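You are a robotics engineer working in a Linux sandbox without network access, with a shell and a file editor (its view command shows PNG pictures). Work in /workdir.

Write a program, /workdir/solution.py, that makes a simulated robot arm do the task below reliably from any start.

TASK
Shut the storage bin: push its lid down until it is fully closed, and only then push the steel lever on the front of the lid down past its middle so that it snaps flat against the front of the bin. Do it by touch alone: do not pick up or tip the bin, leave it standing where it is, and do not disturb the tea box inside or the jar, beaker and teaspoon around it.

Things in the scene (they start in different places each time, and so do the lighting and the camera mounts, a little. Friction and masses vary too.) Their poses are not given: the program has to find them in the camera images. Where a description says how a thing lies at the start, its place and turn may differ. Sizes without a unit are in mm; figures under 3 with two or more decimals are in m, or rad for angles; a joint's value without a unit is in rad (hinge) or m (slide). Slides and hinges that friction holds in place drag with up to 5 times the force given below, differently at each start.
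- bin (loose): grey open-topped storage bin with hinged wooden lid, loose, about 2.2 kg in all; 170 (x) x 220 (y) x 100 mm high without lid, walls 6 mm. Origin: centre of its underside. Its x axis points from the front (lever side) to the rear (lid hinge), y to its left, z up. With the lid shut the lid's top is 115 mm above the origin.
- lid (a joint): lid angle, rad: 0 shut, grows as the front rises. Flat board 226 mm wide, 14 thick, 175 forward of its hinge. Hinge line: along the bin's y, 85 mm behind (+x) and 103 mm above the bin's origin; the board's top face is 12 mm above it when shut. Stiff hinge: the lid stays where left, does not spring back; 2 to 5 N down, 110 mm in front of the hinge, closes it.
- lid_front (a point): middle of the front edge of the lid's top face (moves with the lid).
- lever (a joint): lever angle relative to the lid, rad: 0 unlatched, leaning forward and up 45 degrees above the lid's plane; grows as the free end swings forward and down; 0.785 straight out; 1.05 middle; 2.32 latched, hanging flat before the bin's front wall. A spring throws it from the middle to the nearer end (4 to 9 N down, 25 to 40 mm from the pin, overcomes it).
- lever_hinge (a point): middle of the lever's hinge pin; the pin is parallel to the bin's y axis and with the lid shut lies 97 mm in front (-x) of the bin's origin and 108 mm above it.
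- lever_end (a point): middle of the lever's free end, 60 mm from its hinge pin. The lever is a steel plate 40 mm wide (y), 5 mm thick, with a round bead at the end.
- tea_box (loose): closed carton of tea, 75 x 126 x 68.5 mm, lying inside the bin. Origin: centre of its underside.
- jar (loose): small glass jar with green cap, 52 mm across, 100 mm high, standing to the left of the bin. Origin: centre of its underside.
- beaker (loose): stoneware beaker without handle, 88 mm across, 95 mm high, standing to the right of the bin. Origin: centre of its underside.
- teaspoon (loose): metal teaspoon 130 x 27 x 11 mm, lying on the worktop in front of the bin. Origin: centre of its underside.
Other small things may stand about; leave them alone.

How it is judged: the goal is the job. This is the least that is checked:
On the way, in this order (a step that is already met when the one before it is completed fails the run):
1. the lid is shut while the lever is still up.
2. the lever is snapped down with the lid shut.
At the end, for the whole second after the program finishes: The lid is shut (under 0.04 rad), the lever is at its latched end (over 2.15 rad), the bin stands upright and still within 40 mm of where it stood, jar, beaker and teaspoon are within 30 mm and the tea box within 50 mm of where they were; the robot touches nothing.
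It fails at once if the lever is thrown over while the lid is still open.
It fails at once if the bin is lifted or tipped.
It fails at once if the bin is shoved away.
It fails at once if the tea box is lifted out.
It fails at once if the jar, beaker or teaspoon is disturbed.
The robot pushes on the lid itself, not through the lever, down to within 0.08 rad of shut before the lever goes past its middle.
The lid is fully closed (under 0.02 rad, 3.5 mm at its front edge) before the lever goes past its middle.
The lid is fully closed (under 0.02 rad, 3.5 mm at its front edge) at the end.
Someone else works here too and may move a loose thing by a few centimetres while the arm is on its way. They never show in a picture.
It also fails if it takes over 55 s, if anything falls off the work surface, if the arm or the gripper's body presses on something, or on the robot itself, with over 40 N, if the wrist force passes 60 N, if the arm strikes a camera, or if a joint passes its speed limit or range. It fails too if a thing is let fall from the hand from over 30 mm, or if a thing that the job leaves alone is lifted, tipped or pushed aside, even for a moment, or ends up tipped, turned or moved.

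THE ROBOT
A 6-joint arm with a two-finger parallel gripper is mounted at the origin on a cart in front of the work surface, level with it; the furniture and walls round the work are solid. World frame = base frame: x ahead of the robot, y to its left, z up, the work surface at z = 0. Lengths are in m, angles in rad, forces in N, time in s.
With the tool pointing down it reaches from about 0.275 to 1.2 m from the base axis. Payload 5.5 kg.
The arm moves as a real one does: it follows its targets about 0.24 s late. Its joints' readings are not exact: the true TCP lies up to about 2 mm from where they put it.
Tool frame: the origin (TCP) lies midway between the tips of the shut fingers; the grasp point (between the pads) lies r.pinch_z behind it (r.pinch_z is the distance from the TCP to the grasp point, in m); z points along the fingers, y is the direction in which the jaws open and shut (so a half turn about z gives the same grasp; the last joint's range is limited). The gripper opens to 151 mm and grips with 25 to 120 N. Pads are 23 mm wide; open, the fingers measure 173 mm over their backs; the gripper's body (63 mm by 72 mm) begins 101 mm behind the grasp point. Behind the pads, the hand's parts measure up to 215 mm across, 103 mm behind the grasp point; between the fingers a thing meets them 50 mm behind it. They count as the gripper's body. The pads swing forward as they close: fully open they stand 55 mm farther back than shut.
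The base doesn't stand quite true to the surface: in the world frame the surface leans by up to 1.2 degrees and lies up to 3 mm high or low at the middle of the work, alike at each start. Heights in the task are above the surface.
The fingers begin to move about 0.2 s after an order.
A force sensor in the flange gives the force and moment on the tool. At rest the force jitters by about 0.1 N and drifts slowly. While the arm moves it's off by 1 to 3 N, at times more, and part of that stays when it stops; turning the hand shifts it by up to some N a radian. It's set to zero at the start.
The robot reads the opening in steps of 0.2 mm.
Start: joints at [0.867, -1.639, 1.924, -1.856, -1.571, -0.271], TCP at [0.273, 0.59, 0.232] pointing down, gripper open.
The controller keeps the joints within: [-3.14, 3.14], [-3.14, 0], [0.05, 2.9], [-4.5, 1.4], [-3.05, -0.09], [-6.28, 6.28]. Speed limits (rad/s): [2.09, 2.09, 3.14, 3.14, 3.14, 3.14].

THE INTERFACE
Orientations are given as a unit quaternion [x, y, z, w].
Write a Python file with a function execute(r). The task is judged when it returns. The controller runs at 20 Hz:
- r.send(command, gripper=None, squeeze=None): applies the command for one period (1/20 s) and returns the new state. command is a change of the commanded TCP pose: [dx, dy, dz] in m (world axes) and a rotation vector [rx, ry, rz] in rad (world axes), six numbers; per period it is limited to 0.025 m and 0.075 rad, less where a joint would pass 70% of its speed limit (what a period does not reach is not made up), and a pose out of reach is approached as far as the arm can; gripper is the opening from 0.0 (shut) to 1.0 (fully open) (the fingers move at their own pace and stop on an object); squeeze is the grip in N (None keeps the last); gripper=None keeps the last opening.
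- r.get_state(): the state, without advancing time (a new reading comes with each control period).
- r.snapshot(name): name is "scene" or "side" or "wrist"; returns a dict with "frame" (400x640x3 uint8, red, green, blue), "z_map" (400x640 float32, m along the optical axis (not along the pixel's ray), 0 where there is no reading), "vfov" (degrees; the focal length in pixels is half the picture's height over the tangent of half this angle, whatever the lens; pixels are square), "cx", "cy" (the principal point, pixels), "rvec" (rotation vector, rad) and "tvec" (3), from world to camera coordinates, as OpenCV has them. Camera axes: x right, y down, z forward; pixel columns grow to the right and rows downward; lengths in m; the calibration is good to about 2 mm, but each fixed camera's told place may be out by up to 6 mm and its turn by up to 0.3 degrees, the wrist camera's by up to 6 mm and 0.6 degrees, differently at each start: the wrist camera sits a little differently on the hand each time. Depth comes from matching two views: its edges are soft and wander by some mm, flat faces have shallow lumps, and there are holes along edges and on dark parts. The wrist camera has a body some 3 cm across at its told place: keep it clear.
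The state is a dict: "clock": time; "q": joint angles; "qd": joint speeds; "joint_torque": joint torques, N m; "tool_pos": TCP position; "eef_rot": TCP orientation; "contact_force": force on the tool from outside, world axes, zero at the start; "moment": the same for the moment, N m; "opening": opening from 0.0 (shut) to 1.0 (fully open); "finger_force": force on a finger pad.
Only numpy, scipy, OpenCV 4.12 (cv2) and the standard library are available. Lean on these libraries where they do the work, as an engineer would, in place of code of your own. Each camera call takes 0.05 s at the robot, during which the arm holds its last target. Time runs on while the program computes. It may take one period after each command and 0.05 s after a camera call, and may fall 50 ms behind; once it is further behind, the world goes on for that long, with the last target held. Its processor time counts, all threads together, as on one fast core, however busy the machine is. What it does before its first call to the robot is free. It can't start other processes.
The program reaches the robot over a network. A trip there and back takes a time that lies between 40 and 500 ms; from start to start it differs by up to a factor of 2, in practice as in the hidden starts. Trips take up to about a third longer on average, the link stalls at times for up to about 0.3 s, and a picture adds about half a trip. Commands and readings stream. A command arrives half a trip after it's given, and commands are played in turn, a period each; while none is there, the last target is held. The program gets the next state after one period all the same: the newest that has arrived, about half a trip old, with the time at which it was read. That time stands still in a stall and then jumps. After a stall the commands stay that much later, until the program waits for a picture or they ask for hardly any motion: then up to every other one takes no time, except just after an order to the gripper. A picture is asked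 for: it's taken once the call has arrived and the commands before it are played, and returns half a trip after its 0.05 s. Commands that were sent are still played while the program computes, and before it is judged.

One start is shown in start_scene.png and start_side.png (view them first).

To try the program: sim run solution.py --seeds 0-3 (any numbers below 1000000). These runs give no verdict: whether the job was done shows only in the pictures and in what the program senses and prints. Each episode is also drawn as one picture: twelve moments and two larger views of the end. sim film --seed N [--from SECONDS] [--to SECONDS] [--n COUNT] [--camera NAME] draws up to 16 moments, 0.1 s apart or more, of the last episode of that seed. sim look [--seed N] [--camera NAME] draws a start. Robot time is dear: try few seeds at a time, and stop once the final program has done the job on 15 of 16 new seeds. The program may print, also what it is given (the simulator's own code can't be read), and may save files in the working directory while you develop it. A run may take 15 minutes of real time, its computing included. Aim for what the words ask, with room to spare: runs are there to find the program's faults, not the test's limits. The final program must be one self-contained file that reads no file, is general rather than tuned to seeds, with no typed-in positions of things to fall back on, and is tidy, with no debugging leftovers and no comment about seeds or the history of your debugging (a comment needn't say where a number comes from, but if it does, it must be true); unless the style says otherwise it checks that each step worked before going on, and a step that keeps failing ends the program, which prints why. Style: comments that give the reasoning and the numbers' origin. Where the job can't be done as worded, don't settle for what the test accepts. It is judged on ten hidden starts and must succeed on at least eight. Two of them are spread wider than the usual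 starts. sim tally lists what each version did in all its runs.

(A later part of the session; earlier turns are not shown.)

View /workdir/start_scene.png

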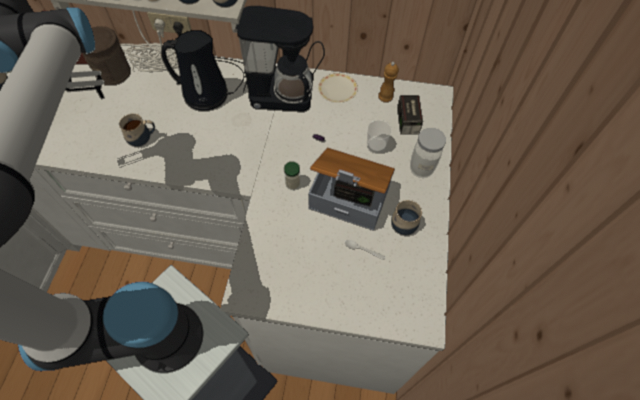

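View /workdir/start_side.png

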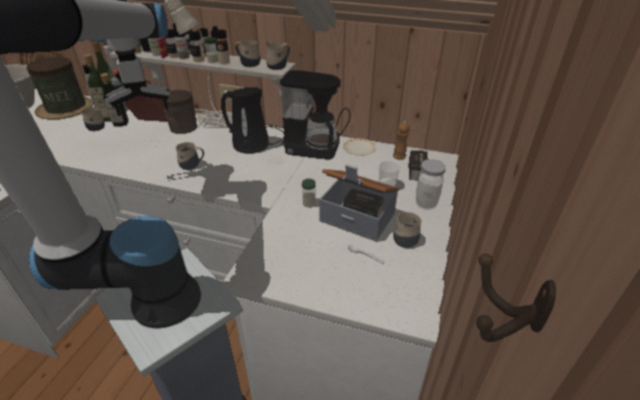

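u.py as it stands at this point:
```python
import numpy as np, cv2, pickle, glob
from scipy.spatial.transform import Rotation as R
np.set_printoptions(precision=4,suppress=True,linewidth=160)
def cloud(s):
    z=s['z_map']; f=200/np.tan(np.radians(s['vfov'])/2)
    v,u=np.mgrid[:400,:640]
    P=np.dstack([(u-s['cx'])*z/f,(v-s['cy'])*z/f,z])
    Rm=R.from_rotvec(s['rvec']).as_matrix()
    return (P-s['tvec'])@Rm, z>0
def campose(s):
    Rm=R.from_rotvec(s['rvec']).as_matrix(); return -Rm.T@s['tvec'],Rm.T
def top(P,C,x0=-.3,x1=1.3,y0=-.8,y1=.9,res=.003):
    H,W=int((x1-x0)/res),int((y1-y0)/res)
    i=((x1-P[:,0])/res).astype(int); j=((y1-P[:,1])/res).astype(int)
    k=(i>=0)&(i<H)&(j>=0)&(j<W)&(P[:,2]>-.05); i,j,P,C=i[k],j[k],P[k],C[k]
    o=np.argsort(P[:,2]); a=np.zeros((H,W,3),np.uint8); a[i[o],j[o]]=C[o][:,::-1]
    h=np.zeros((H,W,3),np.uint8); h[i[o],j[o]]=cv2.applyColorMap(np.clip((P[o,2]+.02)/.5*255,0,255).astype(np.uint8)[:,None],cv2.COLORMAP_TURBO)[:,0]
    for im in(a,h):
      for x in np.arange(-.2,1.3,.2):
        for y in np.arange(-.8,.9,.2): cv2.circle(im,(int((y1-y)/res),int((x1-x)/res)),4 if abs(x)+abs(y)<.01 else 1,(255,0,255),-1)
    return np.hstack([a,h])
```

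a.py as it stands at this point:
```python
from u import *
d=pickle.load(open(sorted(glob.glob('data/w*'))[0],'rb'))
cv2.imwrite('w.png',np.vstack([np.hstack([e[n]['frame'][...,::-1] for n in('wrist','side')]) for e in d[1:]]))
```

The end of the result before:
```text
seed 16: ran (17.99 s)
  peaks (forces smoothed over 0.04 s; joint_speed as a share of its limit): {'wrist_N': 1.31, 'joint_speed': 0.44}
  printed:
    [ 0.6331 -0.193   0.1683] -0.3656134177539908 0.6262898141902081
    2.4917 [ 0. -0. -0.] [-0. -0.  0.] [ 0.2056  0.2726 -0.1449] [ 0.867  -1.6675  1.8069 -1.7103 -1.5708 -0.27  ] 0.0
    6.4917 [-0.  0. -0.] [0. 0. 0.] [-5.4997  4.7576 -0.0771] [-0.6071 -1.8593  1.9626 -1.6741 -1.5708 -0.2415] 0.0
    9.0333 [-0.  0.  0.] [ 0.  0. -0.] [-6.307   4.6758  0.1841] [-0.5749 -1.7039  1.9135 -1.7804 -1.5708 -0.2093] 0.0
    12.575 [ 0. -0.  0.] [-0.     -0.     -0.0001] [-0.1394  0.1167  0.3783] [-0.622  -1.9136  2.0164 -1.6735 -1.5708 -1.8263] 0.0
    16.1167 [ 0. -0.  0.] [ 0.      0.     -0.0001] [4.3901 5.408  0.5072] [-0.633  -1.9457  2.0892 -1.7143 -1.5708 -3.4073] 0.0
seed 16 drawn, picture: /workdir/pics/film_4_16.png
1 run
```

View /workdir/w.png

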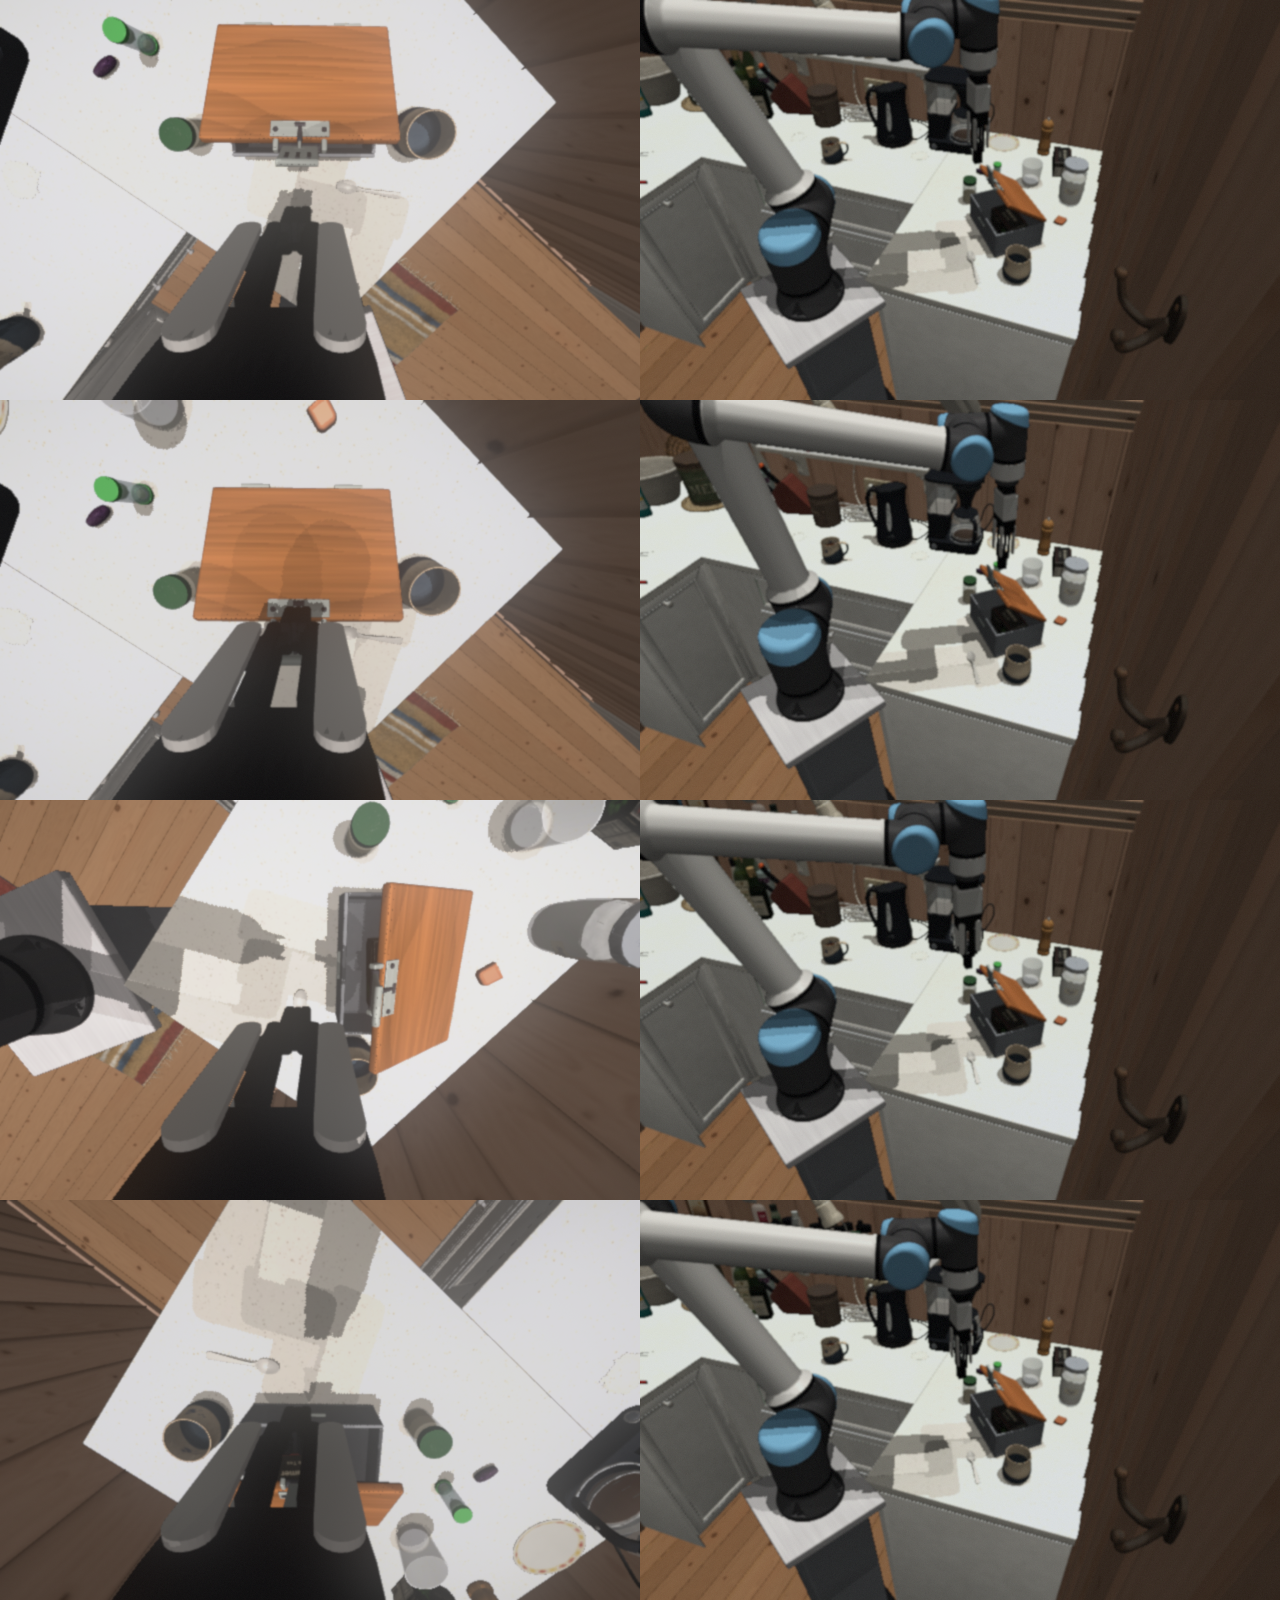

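```bash
cd /workdir; cat > per.py <<'E'
from dataclasses import dataclass, replace
import cv2
import numpy as np
from scipy.spatial.transform import Rotation

HINGE = np.array([0.085, 0.0, 0.103])
LID_LENGTH, LID_WIDTH, LID_FACE = 0.175, 0.226, 0.012

def unit(v):
    return v / np.linalg.norm(v)

class View:
    def __init__(self, shot):
        self.depth = shot["z_map"]
        self.hsv = cv2.cvtColor(shot["frame"], cv2.COLOR_RGB2HSV)
        self.focal = self.depth.shape[0] / 2 / np.tan(np.radians(shot["vfov"]) / 2)
        self.centre = shot["cx"], shot["cy"]
        self.turn = Rotation.from_rotvec(shot["rvec"]).as_matrix()
        self.eye = -self.turn.T @ shot["tvec"]
    def rays(self, u, v):
        return np.column_stack([(u - self.centre[0]) / self.focal, (v - self.centre[1]) / self.focal, np.ones(len(u))]) @ self.turn
    def points(self, mask=True, step=1):
        v, u = np.nonzero((mask & (self.depth > 0))[::step, ::step])
        u, v = u * step, v * step
        return self.eye + self.rays(u, v) * self.depth[v, u, None], u, v

def fit_plane(points, bands):
    kept = points
    for band in (*bands, None):
        middle = kept.mean(axis=0)
        normal = np.linalg.eigh(np.cov(kept.T))[1][:, 0]
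        if band: kept = points[np.abs((points - middle) @ normal) < band]
    return middle, normal * np.sign(normal[2])

def lid(view):
    h,s,v=cv2.split(view.hsv)
    wood=(h>=4)&(h<=24)&(s>85)&(v>35)
    P,u,v=view.points(wood)
    k=(P[:,2]>.085)&(P[:,2]<.31)&(np.hypot(P[:,0],P[:,1])<.95)
    m=np.zeros(wood.shape,np.uint8); m[v[k],u[k]]=1
    n,lab,st,_=cv2.connectedComponentsWithStats(cv2.morphologyEx(m,cv2.MORPH_CLOSE,np.ones((3,3))))
    m=(lab==1+np.argmax(st[1:,4])).astype(np.uint8)
    Q=view.points(cv2.erode(m,np.ones((5,5)))>0)[0]
    o,nl=fit_plane(Q,(.01,.004))
    T=view.points(step=4)[0]; T=T[(abs(T[:,2])<.025)&(np.linalg.norm(T[:,:2]-o[:2],axis=1)<.35)]
    t,up=fit_plane(T,(.008,.004))
    m=((cv2.dilate(m,np.ones((9,9)))>0)&wood).astype(np.uint8)
    c=max(cv2.findContours(m,cv2.RETR_EXTERNAL,cv2.CHAIN_APPROX_NONE)[0],key=len)[:,0]
    ry=view.rays(c[:,0],c[:,1]); E=view.eye+ry*((o-view.eye)@nl/(ry@nl))[:,None]
    a=unit(np.cross([0,1,0],nl)); b=np.cross(nl,a)
    (ca,cb),(w,l),ang=cv2.minAreaRect(((E-o)@np.c_[a,b]*1000).astype(np.float32))
    if w<l: w,l,ang=l,w,ang+90
    y=a*np.cos(np.radians(ang))+b*np.sin(np.radians(ang)); y*=np.sign(y[1])
    mid=o+(ca*a+cb*b)/1000; x=unit(np.cross(y,up)); th=np.arctan2(nl@x,nl@up)
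    f=-x*np.cos(th)+up*np.sin(th)
    org=mid+f*(l/2000-.175)-nl*.012-.085*x-.103*up
    print('wl %.1f %.1f yaw %.3f th %.3f roll %.3f'%(w,l,np.arctan2(x[1],x[0]),th,y@up),org,'h %.4f'%((org-t)@up),up,np.std((Q-o)@nl).round(4))
    return org,np.c_[x,np.cross(up,x),up]
E
cat > a.py <<'E'
from u import *
from per import *
for f in sorted(glob.glob('data/c*')):
  d=pickle.load(open(f,'rb')); lid(View(d['scene']))
d=pickle.load(open(sorted(glob.glob('data/w*'))[0],'rb'))
print();lid(View(d[0]['scene']))
for e in d[1:]: lid(View(e['wrist']))
e=d[1]; P=View(e['wrist']).points()[0]; Q=(P-e['s']['tool_pos'])@R.from_quat(e['s']['eef_rot']).as_matrix()
for z in np.arange(.01,-.13,-.01):
    k=(abs(Q[:,2]-z)<.005)&(abs(Q[:,0])<.06)
    if k.sum()>5: print(round(z,3),k.sum(),np.percentile(Q[k,0],[50,95]),np.percentile(Q[k,1],[1,99]))
cv2.imwrite('w.png',np.hstack([cv2.resize(d[i]['wrist']['frame'][100:260,240:420,::-1],None,fx=4,fy=4,interpolation=cv2.INTER_CUBIC) for i in(1,3)]))
E
python3 a.py
```

View /workdir/w.png

```text
wl 771.9 354.5 yaw -1.047 th -1.580 roll -0.025 [ 0.5778 -0.4531  0.0798] h 0.0939 [ 0.0083 -0.0226  0.9997] 0.0028
wl 229.3 175.4 yaw -0.328 th 0.305 roll -0.005 [ 0.5566 -0.0631  0.0021] h 0.0019 [ 0.0103 -0.0193  0.9998] 0.0034
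wl 726.1 342.5 yaw -1.051 th -1.573 roll -0.046 [ 0.5945 -0.4506  0.0955] h 0.0960 [ 0.0005 -0.0199  0.9998] 0.0029

wl 745.6 353.9 yaw -1.047 th -1.567 roll 0.011 [ 0.5849 -0.4527  0.0786] h 0.0815 [-0.0013 -0.0121  0.9999] 0.0027
wl 224.4 177.1 yaw -0.372 th 0.633 roll 0.002 [ 0.6149 -0.1785  0.0056] h 0.0048 [ 0.0093 -0.0156  0.9998] 0.0008
wl 225.2 174.0 yaw -0.376 th 0.634 roll -0.000 [ 0.6174 -0.1794  0.0037] h 0.0026 [ 0.0091 -0.0152  0.9998] 0.0007
wl 222.9 182.4 yaw -0.375 th 0.629 roll 0.000 [ 0.6112 -0.1816  0.0106] h 0.0090 [ 0.0035 -0.0131  0.9999] 0.0011
wl 182.6 49.5 yaw 1.425 th -0.145 roll 0.564 [ 0.6639 -0.0306  0.0949] h 0.0902 [ 0.001  -0.0187  0.9998] 0.0024
0.01 14 [0.002  0.0045] [-0.0152  0.0392]
0.0 31 [0.0026 0.0071] [-0.0165  0.013 ]
-0.01 72 [0.0086 0.0101] [-0.0166  0.0374]
-0.02 124 [0.0092 0.0102] [-0.0369  0.016 ]
-0.03 166 [0.0087 0.0103] [-0.0421  0.0109]
-0.04 569 [0.0041 0.0098] [-0.0313  0.0163]
-0.05 463 [0.0018 0.0108] [-0.0275  0.0222]
-0.06 367 [0.0097 0.0164] [-0.0453  0.0313]
-0.07 613 [0.011  0.0185] [-0.0338  0.0297]
-0.08 811 [0.0119 0.0186] [-0.038   0.0299]
-0.09 961 [0.0116 0.0188] [-0.0355  0.0295]
-0.1 1063 [0.0171 0.0189] [-0.0342  0.0297]
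-0.11 1253 [0.0179 0.019 ] [-0.0359  0.0309]
-0.12 1566 [0.0179 0.0189] [-0.0366  0.0303]
-0.13 1866 [0.0181 0.0191] [-0.0412  0.0313]
```

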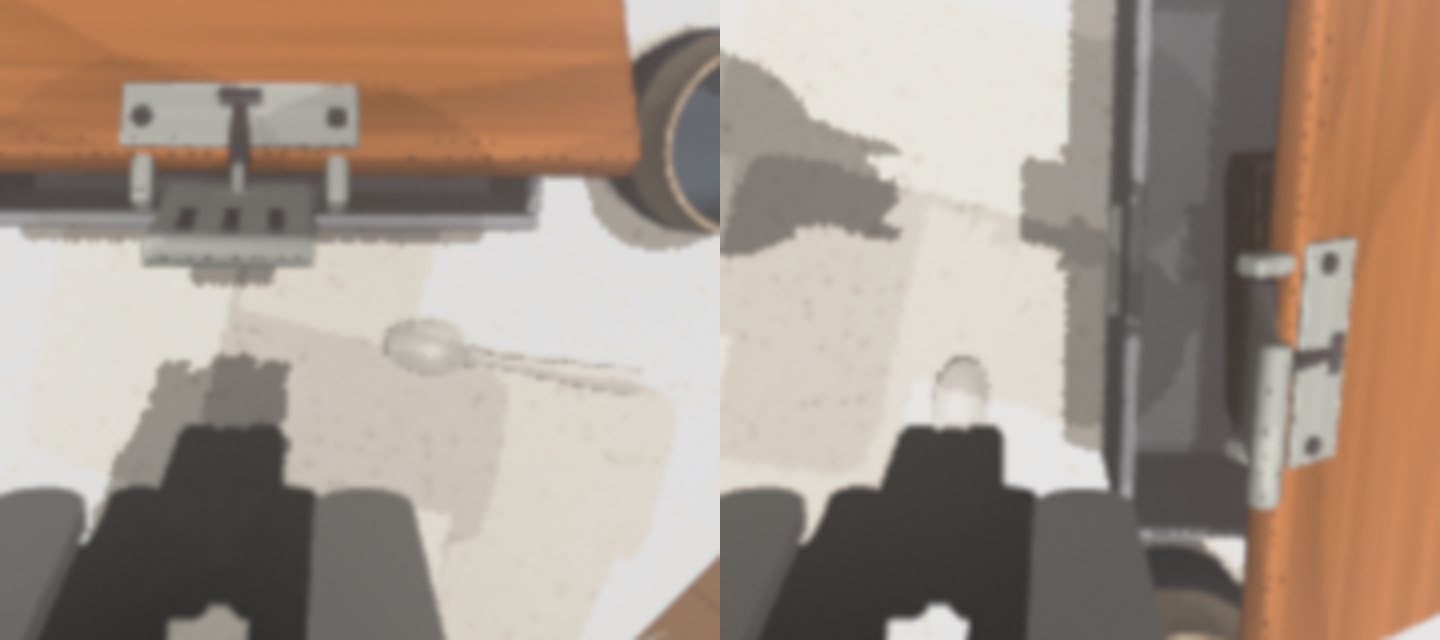

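```bash
cd /workdir; cat > solution.py <<'E'
"""Shut the storage bin: push the lid down, then snap the lever over.

The shut fingers, pointing down, serve as a pusher; nothing is grasped. The
wooden lid is the landmark: its plane and outline give the lid angle and the
bin's pose. Both pushes follow the arc of the pushed part, so that the fingertip
hardly rubs and the loose bin is not dragged. Each push is ended or guarded by
the wrist force and is then checked with the wrist camera.

Units are m, rad, N and s. Bin frame: x to the rear, y to the left, z up.
"""
from typing import NamedTuple

import cv2
import numpy as np
from scipy.spatial.transform import Rotation

X, Y, Z = np.eye(3)

# Sizes from the task description.
PERIOD = 0.05
LID_HINGE = np.array([0.085, 0.0, 0.103])
LID_LENGTH, LID_WIDTH = 0.175, 0.226
LID_FACE = 0.012                # top face above the hinge line
LID_TOP = 0.115                 # top face above the worktop when shut
LEVER_PIN = np.array([-0.097, 0.0, 0.108])
LEVER_LENGTH = 0.060
LEVER_FACE = 0.0025             # half the plate's thickness
LEVER_RISE = np.pi / 4          # unlatched, above the lid's plane
TIP_HALF = 0.011                # the shut tips measure 23 by 173 - 151 = 22 mm

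# The lever's end stays below this height even with the lid open by 1.1 rad.
TRAVEL_HEIGHT = 0.35
# Sizes from the gripper and camera: at this TCP height the whole shut lid fits
# into the half of the wrist picture that the fingers leave free.
VIEW_HEIGHT = 0.33
SHUT_ANGLE = 0.015              # the job asks for under 0.02
TRIES = 3


class Failure(Exception):
    """A step did not work; the message says why."""


def unit(vector):
    return vector / np.linalg.norm(vector)


def on_plate(hinge, rise, along, above):
    """Bin-frame point of a hinged plate that points forward, raised by `rise`."""
    cos, sin = np.cos(rise), np.sin(rise)
    return hinge + along * (sin * Z - cos * X) + above * (sin * X + cos * Z)


class Bin(NamedTuple):
    """The bin's pose in the world, and how far its lid is open."""
    origin: np.ndarray
    axes: np.ndarray
    lid: float

    @property
    def yaw(self):
        return np.arctan2(self.axes[1, 0], self.axes[0, 0])

    def to_world(self, points):
        return self.origin + np.asarray(points) @ self.axes.T

    def to_local(self, points):
        return (points - self.origin) @ self.axes

    def agrees_with(self, other):
        """Two wrist views of an unmoved bin differ by some 3 mm."""
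        return (np.linalg.norm(self.origin - other.origin) < 0.008
                and np.linalg.norm(self.axes[:, 0] - other.axes[:, 0]) < 0.04)


# ------------------------------------------------------------------ seeing

class View:
    """One colour and depth picture, with the means to put pixels in the world."""

    def __init__(self, shot):
        self.depth = shot["z_map"]
        self.hsv = cv2.cvtColor(shot["frame"], cv2.COLOR_RGB2HSV)
        self.focal = len(self.depth) / 2 / np.tan(np.radians(shot["vfov"]) / 2)
        self.centre = np.array([shot["cx"], shot["cy"]])
        self.turn = Rotation.from_rotvec(shot["rvec"]).as_matrix()
        self.eye = -self.turn.T @ shot["tvec"]
        rows, columns = np.indices(self.depth.shape)
        self.points = self.eye + self.rays(np.dstack([columns, rows])) * self.depth[..., None]
        self.valid = self.depth > 0

    def rays(self, pixels):
        """World directions through (column, row) pixels, of unit depth."""
        return (pixels - self.centre) / self.focal @ self.turn[:2] + self.turn[2]


def square(size):
    return np.ones((size, size), np.uint8)


def fit_plane(points):
    """A point and the upward normal of the plane most of the points lie on."""
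    kept = points
    for _ in range(4):
        middle = kept.mean(axis=0)
        normal = np.linalg.eigh(np.cov(kept.T))[1][:, 0]
        distance = np.abs((points - middle) @ normal)
        kept = points[distance <= 3.5 * np.median(distance)]    # about 2.4 sigma
    return middle, normal * np.copysign(1, normal[2])


def wooden_patches(view):
    """Yield (interior mask, outline pixels) of wood-coloured areas at lid height."""
    hue, saturation, value = cv2.split(view.hsv)
    # The lid shows a hue near 14 and a saturation well over 100; the limits
    # are wide to allow for tinted light and haze.
    wood = (hue >= 3) & (hue <= 25) & (saturation > 55) & (value > 25)
    height = view.points[..., 2]
    raised = wood & view.valid & (height > LID_TOP - 0.02) & (height < LID_TOP + LID_LENGTH)
    raised = cv2.morphologyEx(raised.astype(np.uint8), cv2.MORPH_CLOSE, square(3))
    # Eroding drops the soft depth edges and parts the lid from its neighbours.
    _, labels, stats, _ = cv2.connectedComponentsWithStats(cv2.erode(raised, square(5)))
    areas = stats[:, cv2.CC_STAT_AREA]
    for label in 1 + np.argsort(-areas[1:]):
        if areas[label] < 100:
            return
        interior = labels == label
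        # Colour edges are much sharper than depth edges, so they give the outline.
        whole = cv2.dilate(interior.astype(np.uint8), square(13))
        whole &= wood & (saturation > 0.7 * np.median(saturation[interior]))
        contours, _ = cv2.findContours(whole, cv2.RETR_EXTERNAL, cv2.CHAIN_APPROX_SIMPLE)
        yield interior & view.valid, max(contours, key=cv2.contourArea)[:, 0]


def fit_board(view, interior, outline):
    """Centre, normal, long axis and (long, short) size of a flat rectangle."""
    middle, normal = fit_plane(view.points[interior])
    rays = view.rays(outline)
    edge = view.eye + rays * ((middle - view.eye) @ normal / (rays @ normal))[:, None]
    basis = np.linalg.svd(normal[None])[2][1:]
    flat_mm = (1000 * (edge - middle) @ basis.T).astype(np.float32)
    corners = middle + cv2.boxPoints(cv2.minAreaRect(flat_mm)) / 1000 @ basis
    short, long = sorted(np.diff(corners[:3], axis=0), key=np.linalg.norm)
    return corners.mean(axis=0), normal, unit(long), np.linalg.norm([long, short], axis=1)


def worktop_normal(view, near):
    """'Up' as this picture has it, so the tilts of base and camera cancel."""
    points = view.points[::3, ::3][view.valid[::3, ::3]]
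    close = np.linalg.norm(points[:, :2] - near[:2], axis=1) < 0.35
    points = points[close & (np.abs(points[:, 2]) < 0.025)]
    return fit_plane(points)[1] if len(points) > 200 else Z


def find_bin(view, tolerance, rear=None):
    """The bin whose lid is in the view, or None.

    A board counts as the lid if its size is right to within `tolerance` and its
    long edge is level. `rear` is the bin's x axis as last seen; without it the
    lid tells front from rear, as an open lid faces rearward.
    """
    for interior, outline in wooden_patches(view):
        centre, normal, across, size = fit_board(view, interior, outline)
        if np.abs(size - [LID_WIDTH, LID_LENGTH]).max() > tolerance or abs(across[2]) > 0.25:
            continue
        up = worktop_normal(view, centre)
        x_axis = unit(np.cross(across, up))
        x_axis *= np.copysign(1, x_axis @ (normal if rear is None else rear))
        axes = np.column_stack([x_axis, np.cross(up, x_axis), up])
        lid = np.arctan2(normal @ x_axis, normal @ up)
        return Bin(centre - axes @ on_plate(LID_HINGE, lid, LID_LENGTH / 2, LID_FACE), axes, lid)
    return None


def lever_reach(view, box):
    """How far the lever of the shut bin sticks out in front of its pin.

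    Its axis reaches 42 mm when unlatched, 12 mm at the 2.15 rad the job asks
    for and 2 mm when fully home; the bead adds a few mm to each.
    """
    points = box.to_local(view.points[view.valid]) - LEVER_PIN
    swept = ((np.abs(points[:, 1]) < 0.015) & (points[:, 0] < 0.005)
             & (np.hypot(points[:, 0], points[:, 2]) < LEVER_LENGTH + 0.01))
    return np.percentile(-points[swept, 0], 95) if swept.sum() > 10 else 0.0


# ------------------------------------------------------------------ moving

def pointing_down(yaw):
    """Tool orientation with the fingers down and tool x (camera side) at `yaw`."""
    return Rotation.from_euler("xz", [np.pi, yaw])


class Arm:
    """Keeps track of the commanded pose; the tool always points down."""

    def __init__(self, robot):
        self.robot = robot
        self.state = robot.get_state()
        self.adopt_measured_pose()
        self.force_zero = np.zeros(3)
        eye = View(robot.snapshot("wrist")).eye
        self.camera_on_tool = pointing_down(self.yaw).inv().apply(eye - self.target)

    @property
    def position(self):
        return np.array(self.state["tool_pos"])

    @property
    def force(self):
        return self.state["contact_force"] - self.force_zero

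    def adopt_measured_pose(self):
        tool_x = Rotation.from_quat(self.state["eef_rot"]).apply(X)
        self.target, self.yaw = self.position, np.arctan2(tool_x[1], tool_x[0])

    def step(self, target, turn=0.0):
        """One control period. The firm squeeze keeps side loads from parting the tips."""
        command = np.r_[target - self.target, turn * Z]
        self.state = self.robot.send(command, gripper=0.0, squeeze=60)
        self.target, self.yaw = target, self.yaw + turn

    def settle(self):
        """Wait out servo lag and link delay (under 2 s); say if the arm arrived."""
        for _ in range(40):
            self.step(self.target)
            if (np.linalg.norm(self.position - self.target) < 0.001
                    and np.abs(self.state["qd"]).max() < 0.015):
                return True
        return False

    def move(self, goal, yaw=None, speed=0.3):
        """Free move in a straight line, eased at both ends; `speed` is its peak."""
        yaw = self.yaw if yaw is None else yaw
        for _ in range(TRIES):
            shift = goal - self.target
            turn = (yaw - self.yaw + np.pi) % (2 * np.pi) - np.pi
            # 1.3 rad/s stays below the 1.5 rad/s at which commands are clipped.
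            duration = np.pi / 2 * max(np.linalg.norm(shift) / speed, abs(turn) / 1.3, 0.2)
            phase = np.linspace(0, np.pi, int(duration / PERIOD) + 2)
            for share in -np.diff(np.cos(phase)) / 2:
                self.step(self.target + share * shift, share * turn)
            if self.settle():
                return
            self.adopt_measured_pose()      # clipped motion is not made up
        raise Failure(f"the arm cannot get to {np.round(goal, 3)}")

    def zero_force(self):
        """Turning the hand shifts the reading by several N, so zero before a push."""
        readings = []
        for _ in range(4):
            self.step(self.target)
            readings.append(self.state["contact_force"])
        self.force_zero = np.mean(readings, axis=0)

    def push(self, waypoints, speed, limit):
        """Follow the waypoints until the force passes `limit`.

        Returns whether it did, and the force of every period. The target may
        lead the reported position by 0.7 s of travel at most, which bounds how
        far the arm can press on unseen when the link stalls.
        """
        path = np.vstack([self.target, waypoints])
        marks = np.r_[0, np.cumsum(np.linalg.norm(np.diff(path, axis=0), axis=1))]
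        deadline = self.state["clock"] + 2 * marks[-1] / speed + 2
        done, forces = 0.0, []
        while done < marks[-1]:
            if np.linalg.norm(self.target - self.position) < 0.7 * speed + 0.001:
                done += speed * PERIOD
            self.step(np.array([np.interp(done, marks, column) for column in path.T]))
            forces.append(np.linalg.norm(self.force))
            if forces[-1] > limit or self.state["clock"] > deadline:
                self.step(self.position)    # take back the lead at once
                return True, forces
        return False, forces

    def rise(self):
        """Straight up, clear of everything on the worktop."""
        if self.target[2] < VIEW_HEIGHT - 0.02:
            self.move(np.r_[self.target[:2], VIEW_HEIGHT])


# ------------------------------------------------------------------ the job

def locate_roughly(robot):
    """First sight of the bin from a fixed camera, whose pixels span 3 to 4 mm."""
    for name in ("scene", "side") * TRIES:
        box = find_bin(View(robot.snapshot(name)), tolerance=0.06)
        if box is not None:
            return box
    raise Failure("neither fixed camera shows the bin's lid")


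def look(arm, box):
    """A wrist picture and the bin in it (None unless the lid's full size shows)."""
    view = View(arm.robot.snapshot("wrist"))
    return view, find_bin(view, tolerance=0.012, rear=box.axes[:, 0])


def survey(arm, box, height, turn=0.0, forward=0.02):
    """Look down on the lid, the camera `forward` of the bin's middle.

    From there the board's side faces are hidden and do not widen its outline.
    `turn` is the hand's yaw relative to the bin.
    """
    for _ in range(TRIES):
        yaw = box.yaw + turn
        goal = box.to_world(-forward * X) - pointing_down(yaw).apply(arm.camera_on_tool)
        arm.move(np.r_[goal[:2], height], yaw)
        view, seen = look(arm, box)
        if seen is not None:
            return view, seen
        # The bin may have been moved partly out of view: aim at what shows of
        # it, from a little higher.
        box = find_bin(view, tolerance=0.08, rear=box.axes[:, 0]) or box
        height += 0.02
    raise Failure("the wrist camera does not show the whole lid")


def approach(arm, box, stations, turn=0.0):
    """Visit the bin-frame points `stations(box)`, checking the bin's place at each.

    Someone may move the bin meanwhile; then the approach begins again.
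    Returns the bin as last surveyed.
    """
    for _ in range(TRIES):
        for station in stations(box):
            arm.move(box.to_world(station), box.yaw + turn, speed=0.2)
            _, seen = look(arm, box)
            if seen is None or not seen.agrees_with(box):
                break
        else:
            return box
        arm.rise()
        _, box = survey(arm, seen or box, TRAVEL_HEIGHT, turn)
    raise Failure("the bin is never where it was just seen")


def lid_path(lid):
    """Bin-frame TCP path from 20 mm off the lid down to 12 mm short of shut.

    The tip's front edge does the pushing, 135 mm from the hinge when shut: good
    leverage, yet 20 mm behind the lever's mounting plate. Past 0.7 rad the
    lever begins to overhang that spot, so the push moves nearer the hinge.
    The radius shrinks by 10 mm per rad on the way down: any rubbing is then
    rearward and offsets the sloping lid's forward load, which could tip the bin.
    """
    radius = np.interp(lid, [0.7, 1.1], [0.135, 0.095])
    angles = np.linspace(max(lid, 0) + 0.020 / radius, 0.012 / radius, 20)
    return np.array([on_plate(LID_HINGE, angle, radius + 0.01 * angle, LID_FACE) + TIP_HALF * X
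                     for angle in angles])


def lid_stations(box):
    """Above the start of the push, 25 mm higher than the lever; then the start."""
    start = lid_path(box.lid)[0]
    pin = on_plate(LID_HINGE, box.lid, LID_HINGE[0] - LEVER_PIN[0], LEVER_PIN[2] - LID_HINGE[2])
    lever_end = on_plate(pin, box.lid + LEVER_RISE, LEVER_LENGTH, 0)
    return [np.r_[start[:2], lever_end[2] + 0.025], start]


def press_lid(arm, box, extra):
    """Push the lid until it resists `extra` N more than its hinge drags.

    Returns the TCP position at which it did so, or None.
    """
    arm.zero_force()
    path = box.to_world(lid_path(box.lid))
    # The stiffest hinge takes 5 x 5 N at 110 mm, so 32 N means an obstacle.
    blocked, forces = arm.push(path, speed=0.025, limit=32)
    stop = None
    if not blocked:
        # Creep through 12 mm either side of where the rim should stop the lid:
        # camera and joint errors add up to about 8 mm.
        drag = np.median(forces[-10:])
        stopped, _ = arm.push([path[-1] - 0.024 * Z], speed=0.004, limit=min(drag + extra, 32))
        stop = arm.position if stopped else None
    arm.step(arm.target + 0.002 * Z)        # unload sooner than an eased move would
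    arm.rise()
    return stop


def shut_lid(arm, box):
    """Shut the lid; return the bin seen afterwards and the point felt on its top."""
    for attempt in range(TRIES):
        box = approach(arm, box, lid_stations)
        stop = press_lid(arm, box, extra=8 + 10 * attempt)
        _, box = survey(arm, box, VIEW_HEIGHT)
        if stop is not None and box.lid < SHUT_ANGLE:
            return box, stop
    raise Failure(f"the lid does not come to rest on the rim (seen at {box.lid:.3f} rad)")


def camera_error(before, after, stop):
    """Bin-frame error of `after`, seen a quarter turn of the hand after `before`.

    The wrist camera's mounting error e (up to 10 mm at this range) turns with
    the hand, so after - before = e - R(-90 deg) e, which gives its level part.
    The height comes from `stop`, where the fingertip felt the shut lid.
    """
    dx, dy, _ = -after.to_local(before.origin)
    level = np.array([dx + dy, dy - dx]) / 2
    if np.linalg.norm(level) > 0.012:       # too much for the camera: the bin was moved
        level = np.zeros(2)
    return np.r_[level, LID_TOP - after.to_local(stop)[2]]


def lever_path():
    """Bin-frame TCP path that throws the lever.

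    The tip's outer edge meets the plate squarely 48 mm from the pin, just inside
    the bead, and follows its arc until it is level. Then the inner edge, 26 mm
    from the pin, takes over; going on to 18 mm below the pin turns the lever
    to 1.3 rad, well past its middle at 1.05.
    """
    edge = [on_plate(LEVER_PIN, LEVER_RISE, 0.048, LEVER_FACE + 0.02)]
    edge += [on_plate(LEVER_PIN, rise, 0.048, LEVER_FACE)
             for rise in np.linspace(LEVER_RISE, 0, 10)]
    edge += [on_plate(LEVER_PIN, 0, 0.048, -0.018)]
    return np.array(edge) + TIP_HALF * X


def snap_lever(arm, box, stop):
    """Throw the lever of the shut bin; return the bin as seen afterwards."""
    turn = np.pi / 2
    before = box
    _, box = survey(arm, box, VIEW_HEIGHT, turn)
    path = lever_path() - camera_error(before, box, stop)
    for _ in range(TRIES):
        arm.move(box.to_world(path[0]), box.yaw + turn, speed=0.2)
        arm.zero_force()
        # The lever takes 9 N at most; about 30 N out here would tip the bin
        # (22 N of weight 85 mm behind its front edge, the push 60 mm before it).
        arm.push(box.to_world(path), speed=0.025, limit=16)
        arm.settle()
        arm.rise()
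        # With the camera over the lid's front edge, the lever shows at any angle.
        view, box = survey(arm, box, VIEW_HEIGHT, turn, forward=0.09)
        if lever_reach(view, box) < 0.012:
            return box
        path[-1] -= 0.008 * Z               # follow it farther next time
    raise Failure("the lever does not snap flat")


def execute(r):
    arm = Arm(r)
    try:
        box = locate_roughly(r)
        arm.rise()
        _, box = survey(arm, box, TRAVEL_HEIGHT)
        box, stop = shut_lid(arm, box)
        box = snap_lever(arm, box, stop)
        if box.lid >= SHUT_ANGLE:           # the snap may have jolted the lid
            shut_lid(arm, box)
        print("Done: the lid is shut and the lever is latched.")
    except Failure as failure:
        print(f"Stopped: {failure}.")
E
cat > tail.py <<'E'

# ---- development logging
import pickle, time
np.set_printoptions(precision=4,suppress=True,linewidth=200)
_L={'s':[],'shots':[],'push':[]}
class _R:
    def __init__(s,r): s.r=r
    def get_state(s): return s.r.get_state()
    def send(s,c,**k):
        st=s.r.send(c,**k); _L['s'].append(np.r_[st['clock'],st['tool_pos'],st['contact_force'],c[:3]]); return st
    def snapshot(s,n):
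        x=s.r.snapshot(n); _L['shots'].append((n,s.r.get_state()['clock'],x)); return x
def _t(): return _L['s'][-1][0] if _L['s'] else 0
_fb,_fbd,_lr,_ce,_push,_ex=find_bin,fit_board,lever_reach,camera_error,Arm.push,execute
def fit_board(*a):
    x=_fbd(*a); _L['size']=x[3]; return x
def find_bin(*a,**k):
    b=_fb(*a,**k)
    if b is not None: _L['box']=tuple(b)
    print('%.1f see'%_t(),None if b is None else '%s yaw %.3f lid %.4f'%(b.origin,b.yaw,b.lid),_L.get('size')); return b
def lever_reach(*a):
    x=_lr(*a); print('reach %.4f'%x); return x
def camera_error(*a):
    x=_ce(*a); print('camerr',x); return x
def _p(s,w,speed,limit):
    i=len(_L['s']); x=_push(s,w,speed,limit); _L['push'].append((i,len(_L['s']),s.force_zero,_L['box']))
    print('%.1f push'%_t(),x[0],'lim %.1f max %.1f'%(limit,max(x[1]))); return x
Arm.push=_p
def execute(r):
    try: _ex(_R(r))
    finally:
        f='data/r%d.pkl'%(time.time()*1000); pickle.dump(_L,open(f,'wb')); print(f)
E
cat > tr.py <<'E'
from u import *
import sys
np.set_printoptions(precision=1)
L=pickle.load(open(sys.argv[1] if sys.argv[1]!='-' else sorted(glob.glob('data/r*'))[-1],'rb')); S=np.array(L['s']); st=int(sys.argv[2])
for n,(i,j,z,(o,A,l)) in enumerate(L['push']):
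    print('push',n)
    for k in list(range(i,j-6,st))+list(range(j-6,j+10,2 if n else 99)): print('%.2f'%S[k,0],(S[k,1:4]-o)@A*1000,(S[k,4:7]-z)@A)
I=[s[2]['frame'][...,::-1] for s in L['shots'][1:]]
while len(I)%3: I.append(I[0]*0)
cv2.imwrite('w.png',cv2.resize(np.vstack([np.hstack(I[i:i+3]) for i in range(0,len(I),3)]),None,fx=.75,fy=.75,interpolation=cv2.INTER_AREA))
E
cat solution.py tail.py > dev.py
cat > a.py <<'E'
from u import *
from solution import *
D=[pickle.load(open(f,'rb')) for f in sorted(glob.glob('data/c*'))]; W=pickle.load(open(sorted(glob.glob('data/w*'))[0],'rb'))
for d,n,t in [(d,n,.06) for d in D+W[:1] for n in('scene','side')]+[(d,'wrist',.012) for d in W[1:]]:
    b=find_bin(View(d[n]),t); print(n,b and (b.origin,round(b.yaw,3),round(b.lid,3)))
E
python3 a.py && sim run dev.py --seeds 16 && python3 tr.py - 5
```

```text
scene (array([ 0.5983, -0.0703, -0.002 ]), np.float64(-0.572), np.float64(0.41))
side (array([ 0.5943, -0.0803,  0.0032]), np.float64(-0.579), np.float64(0.428))
scene (array([ 0.557 , -0.0635,  0.0022]), np.float64(-0.329), np.float64(0.301))
side (array([ 0.5556, -0.0639, -0.007 ]), np.float64(-0.36), np.float64(0.308))
scene (array([ 0.6184, -0.0648,  0.0131]), np.float64(0.311), np.float64(0.568))
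side (array([0.1859, 1.4682, 0.1266]), np.float64(-0.369), np.float64(0.054))
scene (array([ 0.6124, -0.179 ,  0.0069]), np.float64(-0.383), np.float64(0.633))
side (array([ 0.5974, -0.2013,  0.0157]), np.float64(-0.403), np.float64(0.648))
wrist (array([ 0.6163, -0.1787,  0.0045]), np.float64(-0.367), np.float64(0.634))
wrist (array([ 0.6175, -0.1792,  0.0037]), np.float64(-0.371), np.float64(0.634))
wrist (array([ 0.614 , -0.1822,  0.0083]), np.float64(-0.374), np.float64(0.632))
wrist None
seed 16: ran (34.08 s, 0.06 s of it while the program computed)
  peaks (forces smoothed over 0.04 s; joint_speed as a share of its limit): {'wrist_N': 25.65, 'joint_speed': 0.43}
  printed:
    0.0 see [ 0.6123 -0.1794  0.0048] yaw -0.371 lid 0.6381 [0.229  0.1875]
    5.9 see [ 0.6154 -0.1785  0.0048] yaw -0.372 lid 0.6343 [0.2239 0.1766]
    7.5 see [ 0.6175 -0.179   0.0033] yaw -0.376 lid 0.6343 [0.2244 0.1725]
    9.0 see [ 0.6177 -0.1789  0.0038] yaw -0.372 lid 0.6345 [0.2241 0.1716]
    13.3 push False lim 32.0 max 4.9
    18.1 push True lim 11.3 max 14.0
    20.9 see [ 0.6191 -0.1801  0.0012] yaw -0.374 lid -0.0006 [0.2227 0.1715]
    23.6 see [ 0.6211 -0.1844  0.0014] yaw -0.374 lid -0.0004 [0.2219 0.1719]
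    camerr [ 0.     -0.0033  0.0017]
    29.1 push False lim 16.0 max 5.7
    32.5 see [ 0.6207 -0.1851  0.0017] yaw -0.376 lid -0.0007 [0.2225 0.1716]
    reach 0.0038
    Done: the lid is shut and the lever is latched.
    data/r1799214568851.pkl
seed 16 drawn, picture: /workdir/pics/film_5_16.png
1 run
push 0
9.43 [  0.8  -0.5 213.1] [ 0.   0.  -0.1]
9.68 [  0.2  -0.6 212.5] [-0.1 -0.2  0.1]
9.93 [ -3.3  -0.5 208.9] [ 0.  -0.4  0.6]
10.18 [ -7.3  -0.5 204.4] [ 0.1 -0.2 -0.8]
10.43 [-11.3  -0.5 199.6] [-0.2 -0.1 -0.6]
10.68 [-14.8  -0.5 194.9] [-0.1 -0.1  3.3]
10.93 [-18.4  -0.5 189.8] [-1.7  0.4  3.8]
11.18 [-21.7  -0.5 184.4] [-1.2  0.2  3.1]
11.43 [-24.8  -0.5 179. ] [-0.9  0.4  3.1]
11.68 [-27.7  -0.5 173.4] [-1.5 -0.7  2.9]
11.93 [-30.3  -0.5 167.7] [-1.6  0.4  2.9]
12.18 [-32.6  -0.5 161.8] [-1.9  0.6  3.2]
12.43 [-34.7  -0.5 155.9] [-1.9 -0.5  3.4]
12.68 [-36.5  -0.5 149.9] [-1.5 -0.8  2.3]
12.93 [-38.   -0.5 143.8] [-2.3  0.7  3. ]
13.03 [-38.5  -0.5 141.4] [-2.4 -0.9  2.3]
push 1
13.32 [-39.8  -0.5 134. ] [-2.5  0.   2.6]
13.57 [-40.6  -0.5 129.2] [-1.3 -0.5  3. ]
13.82 [-40.7  -0.5 127.7] [-2.  -0.4  2.2]
14.07 [-40.7  -0.5 126.7] [-2.2 -0.7  2.6]
14.32 [-40.7  -0.5 125.7] [-2.  -0.1  2.7]
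14.57 [-40.7  -0.5 124.7] [-2.5 -0.2  2.1]
14.82 [-40.7  -0.5 123.7] [-2.2  0.1  2.4]
15.07 [-40.6  -0.6 122.7] [-1.9  0.1  2.7]
15.32 [-40.6  -0.6 121.6] [-2.1 -0.2  1.9]
15.57 [-40.6  -0.6 120.6] [-2.3 -0.2  2. ]
15.82 [-40.6  -0.6 119.6] [-2.9 -0.1  2.4]
16.07 [-40.6  -0.6 118.6] [-2.3 -0.4  2.5]
16.32 [-40.6  -0.6 117.6] [-2.3  0.2  2.2]
16.57 [-40.6  -0.6 116.6] [-2.1  0.1  1.9]
16.82 [-40.6  -0.6 115.6] [-2.3 -0.3  2.5]
17.07 [-40.6  -0.6 114.6] [-2.2 -0.2  2.1]
17.32 [-40.6  -0.6 113.6] [-2.7 -0.3  2.8]
17.57 [-40.6  -0.7 112.6] [-2.4 -0.1  2.4]
17.82 [-40.5  -0.7 111.6] [-2.4  0.2  2.1]
17.88 [-40.5  -0.7 111.4] [-2.3 -0.3  2.2]
17.98 [-40.5  -0.7 111. ] [-2.9  0.1  3.2]
18.07 [-40.5  -0.7 110.8] [-7.8  0.7 11.6]
18.18 [-40.4  -0.7 110.7] [-12.2   1.4  19.1]
18.27 [-40.4  -0.7 110.7] [-13.5   1.4  20.7]
18.38 [-40.6  -0.6 111.1] [-0.1 -0.2 -0.5]
18.48 [-40.6  -0.6 113.3] [-0.5 -0.1 -0.9]
18.57 [-40.8  -0.5 119.1] [ 0.7 -0.5 -1.3]
push 2
26.04 [-104.     3.3  156.3] [0.1 0.1 0.2]
26.29 [-104.7    3.3  155.5] [0.6 0.2 0.1]
26.54 [-108.2    3.3  152.1] [-0.2  0.  -0.5]
26.79 [-112.5    3.3  147.8] [0.6 0.6 0.6]
27.04 [-116.9    3.3  143.4] [0.3 0.2 0.4]
27.29 [-120.8    3.3  139.3] [-0.6  0.3  5.2]
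27.54 [-124.8    3.3  134.4] [-0.3  0.6  4.9]
27.79 [-128.2    3.3  129. ] [-0.2  0.1  4. ]
28.04 [-130.8    3.3  123.2] [-1.   0.5  2.9]
28.29 [-132.7    3.3  117.2] [-1.7  0.2  2.4]
28.54 [-133.7    3.3  111. ] [-0.5  0.2  1.8]
28.79 [-133.9    3.3  104.8] [0.5 0.2 1.1]
28.89 [-133.9    3.3  102.2] [-0.2 -0.2  0.1]
28.99 [-134.     3.4   99.7] [ 0.  -0.3  0.2]
29.09 [-134.     3.4   97.2] [-0.6 -0.1  0.5]
29.19 [-134.     3.4   94.7] [-0.3  0.5  0.8]
29.29 [-134.     3.3   92.2] [-0.6  0.6 -0.1]
29.39 [-134.1    3.4   90.3] [-0.6 -0.3 -0.1]
29.49 [-134.1    3.4   89.2] [-0.5 -0.1  0.6]
29.59 [-134.1    3.4   88.7] [-0.4 -0.3  0.4]
```

View /workdir/pics/film_5_16.png

View /workdir/w.png

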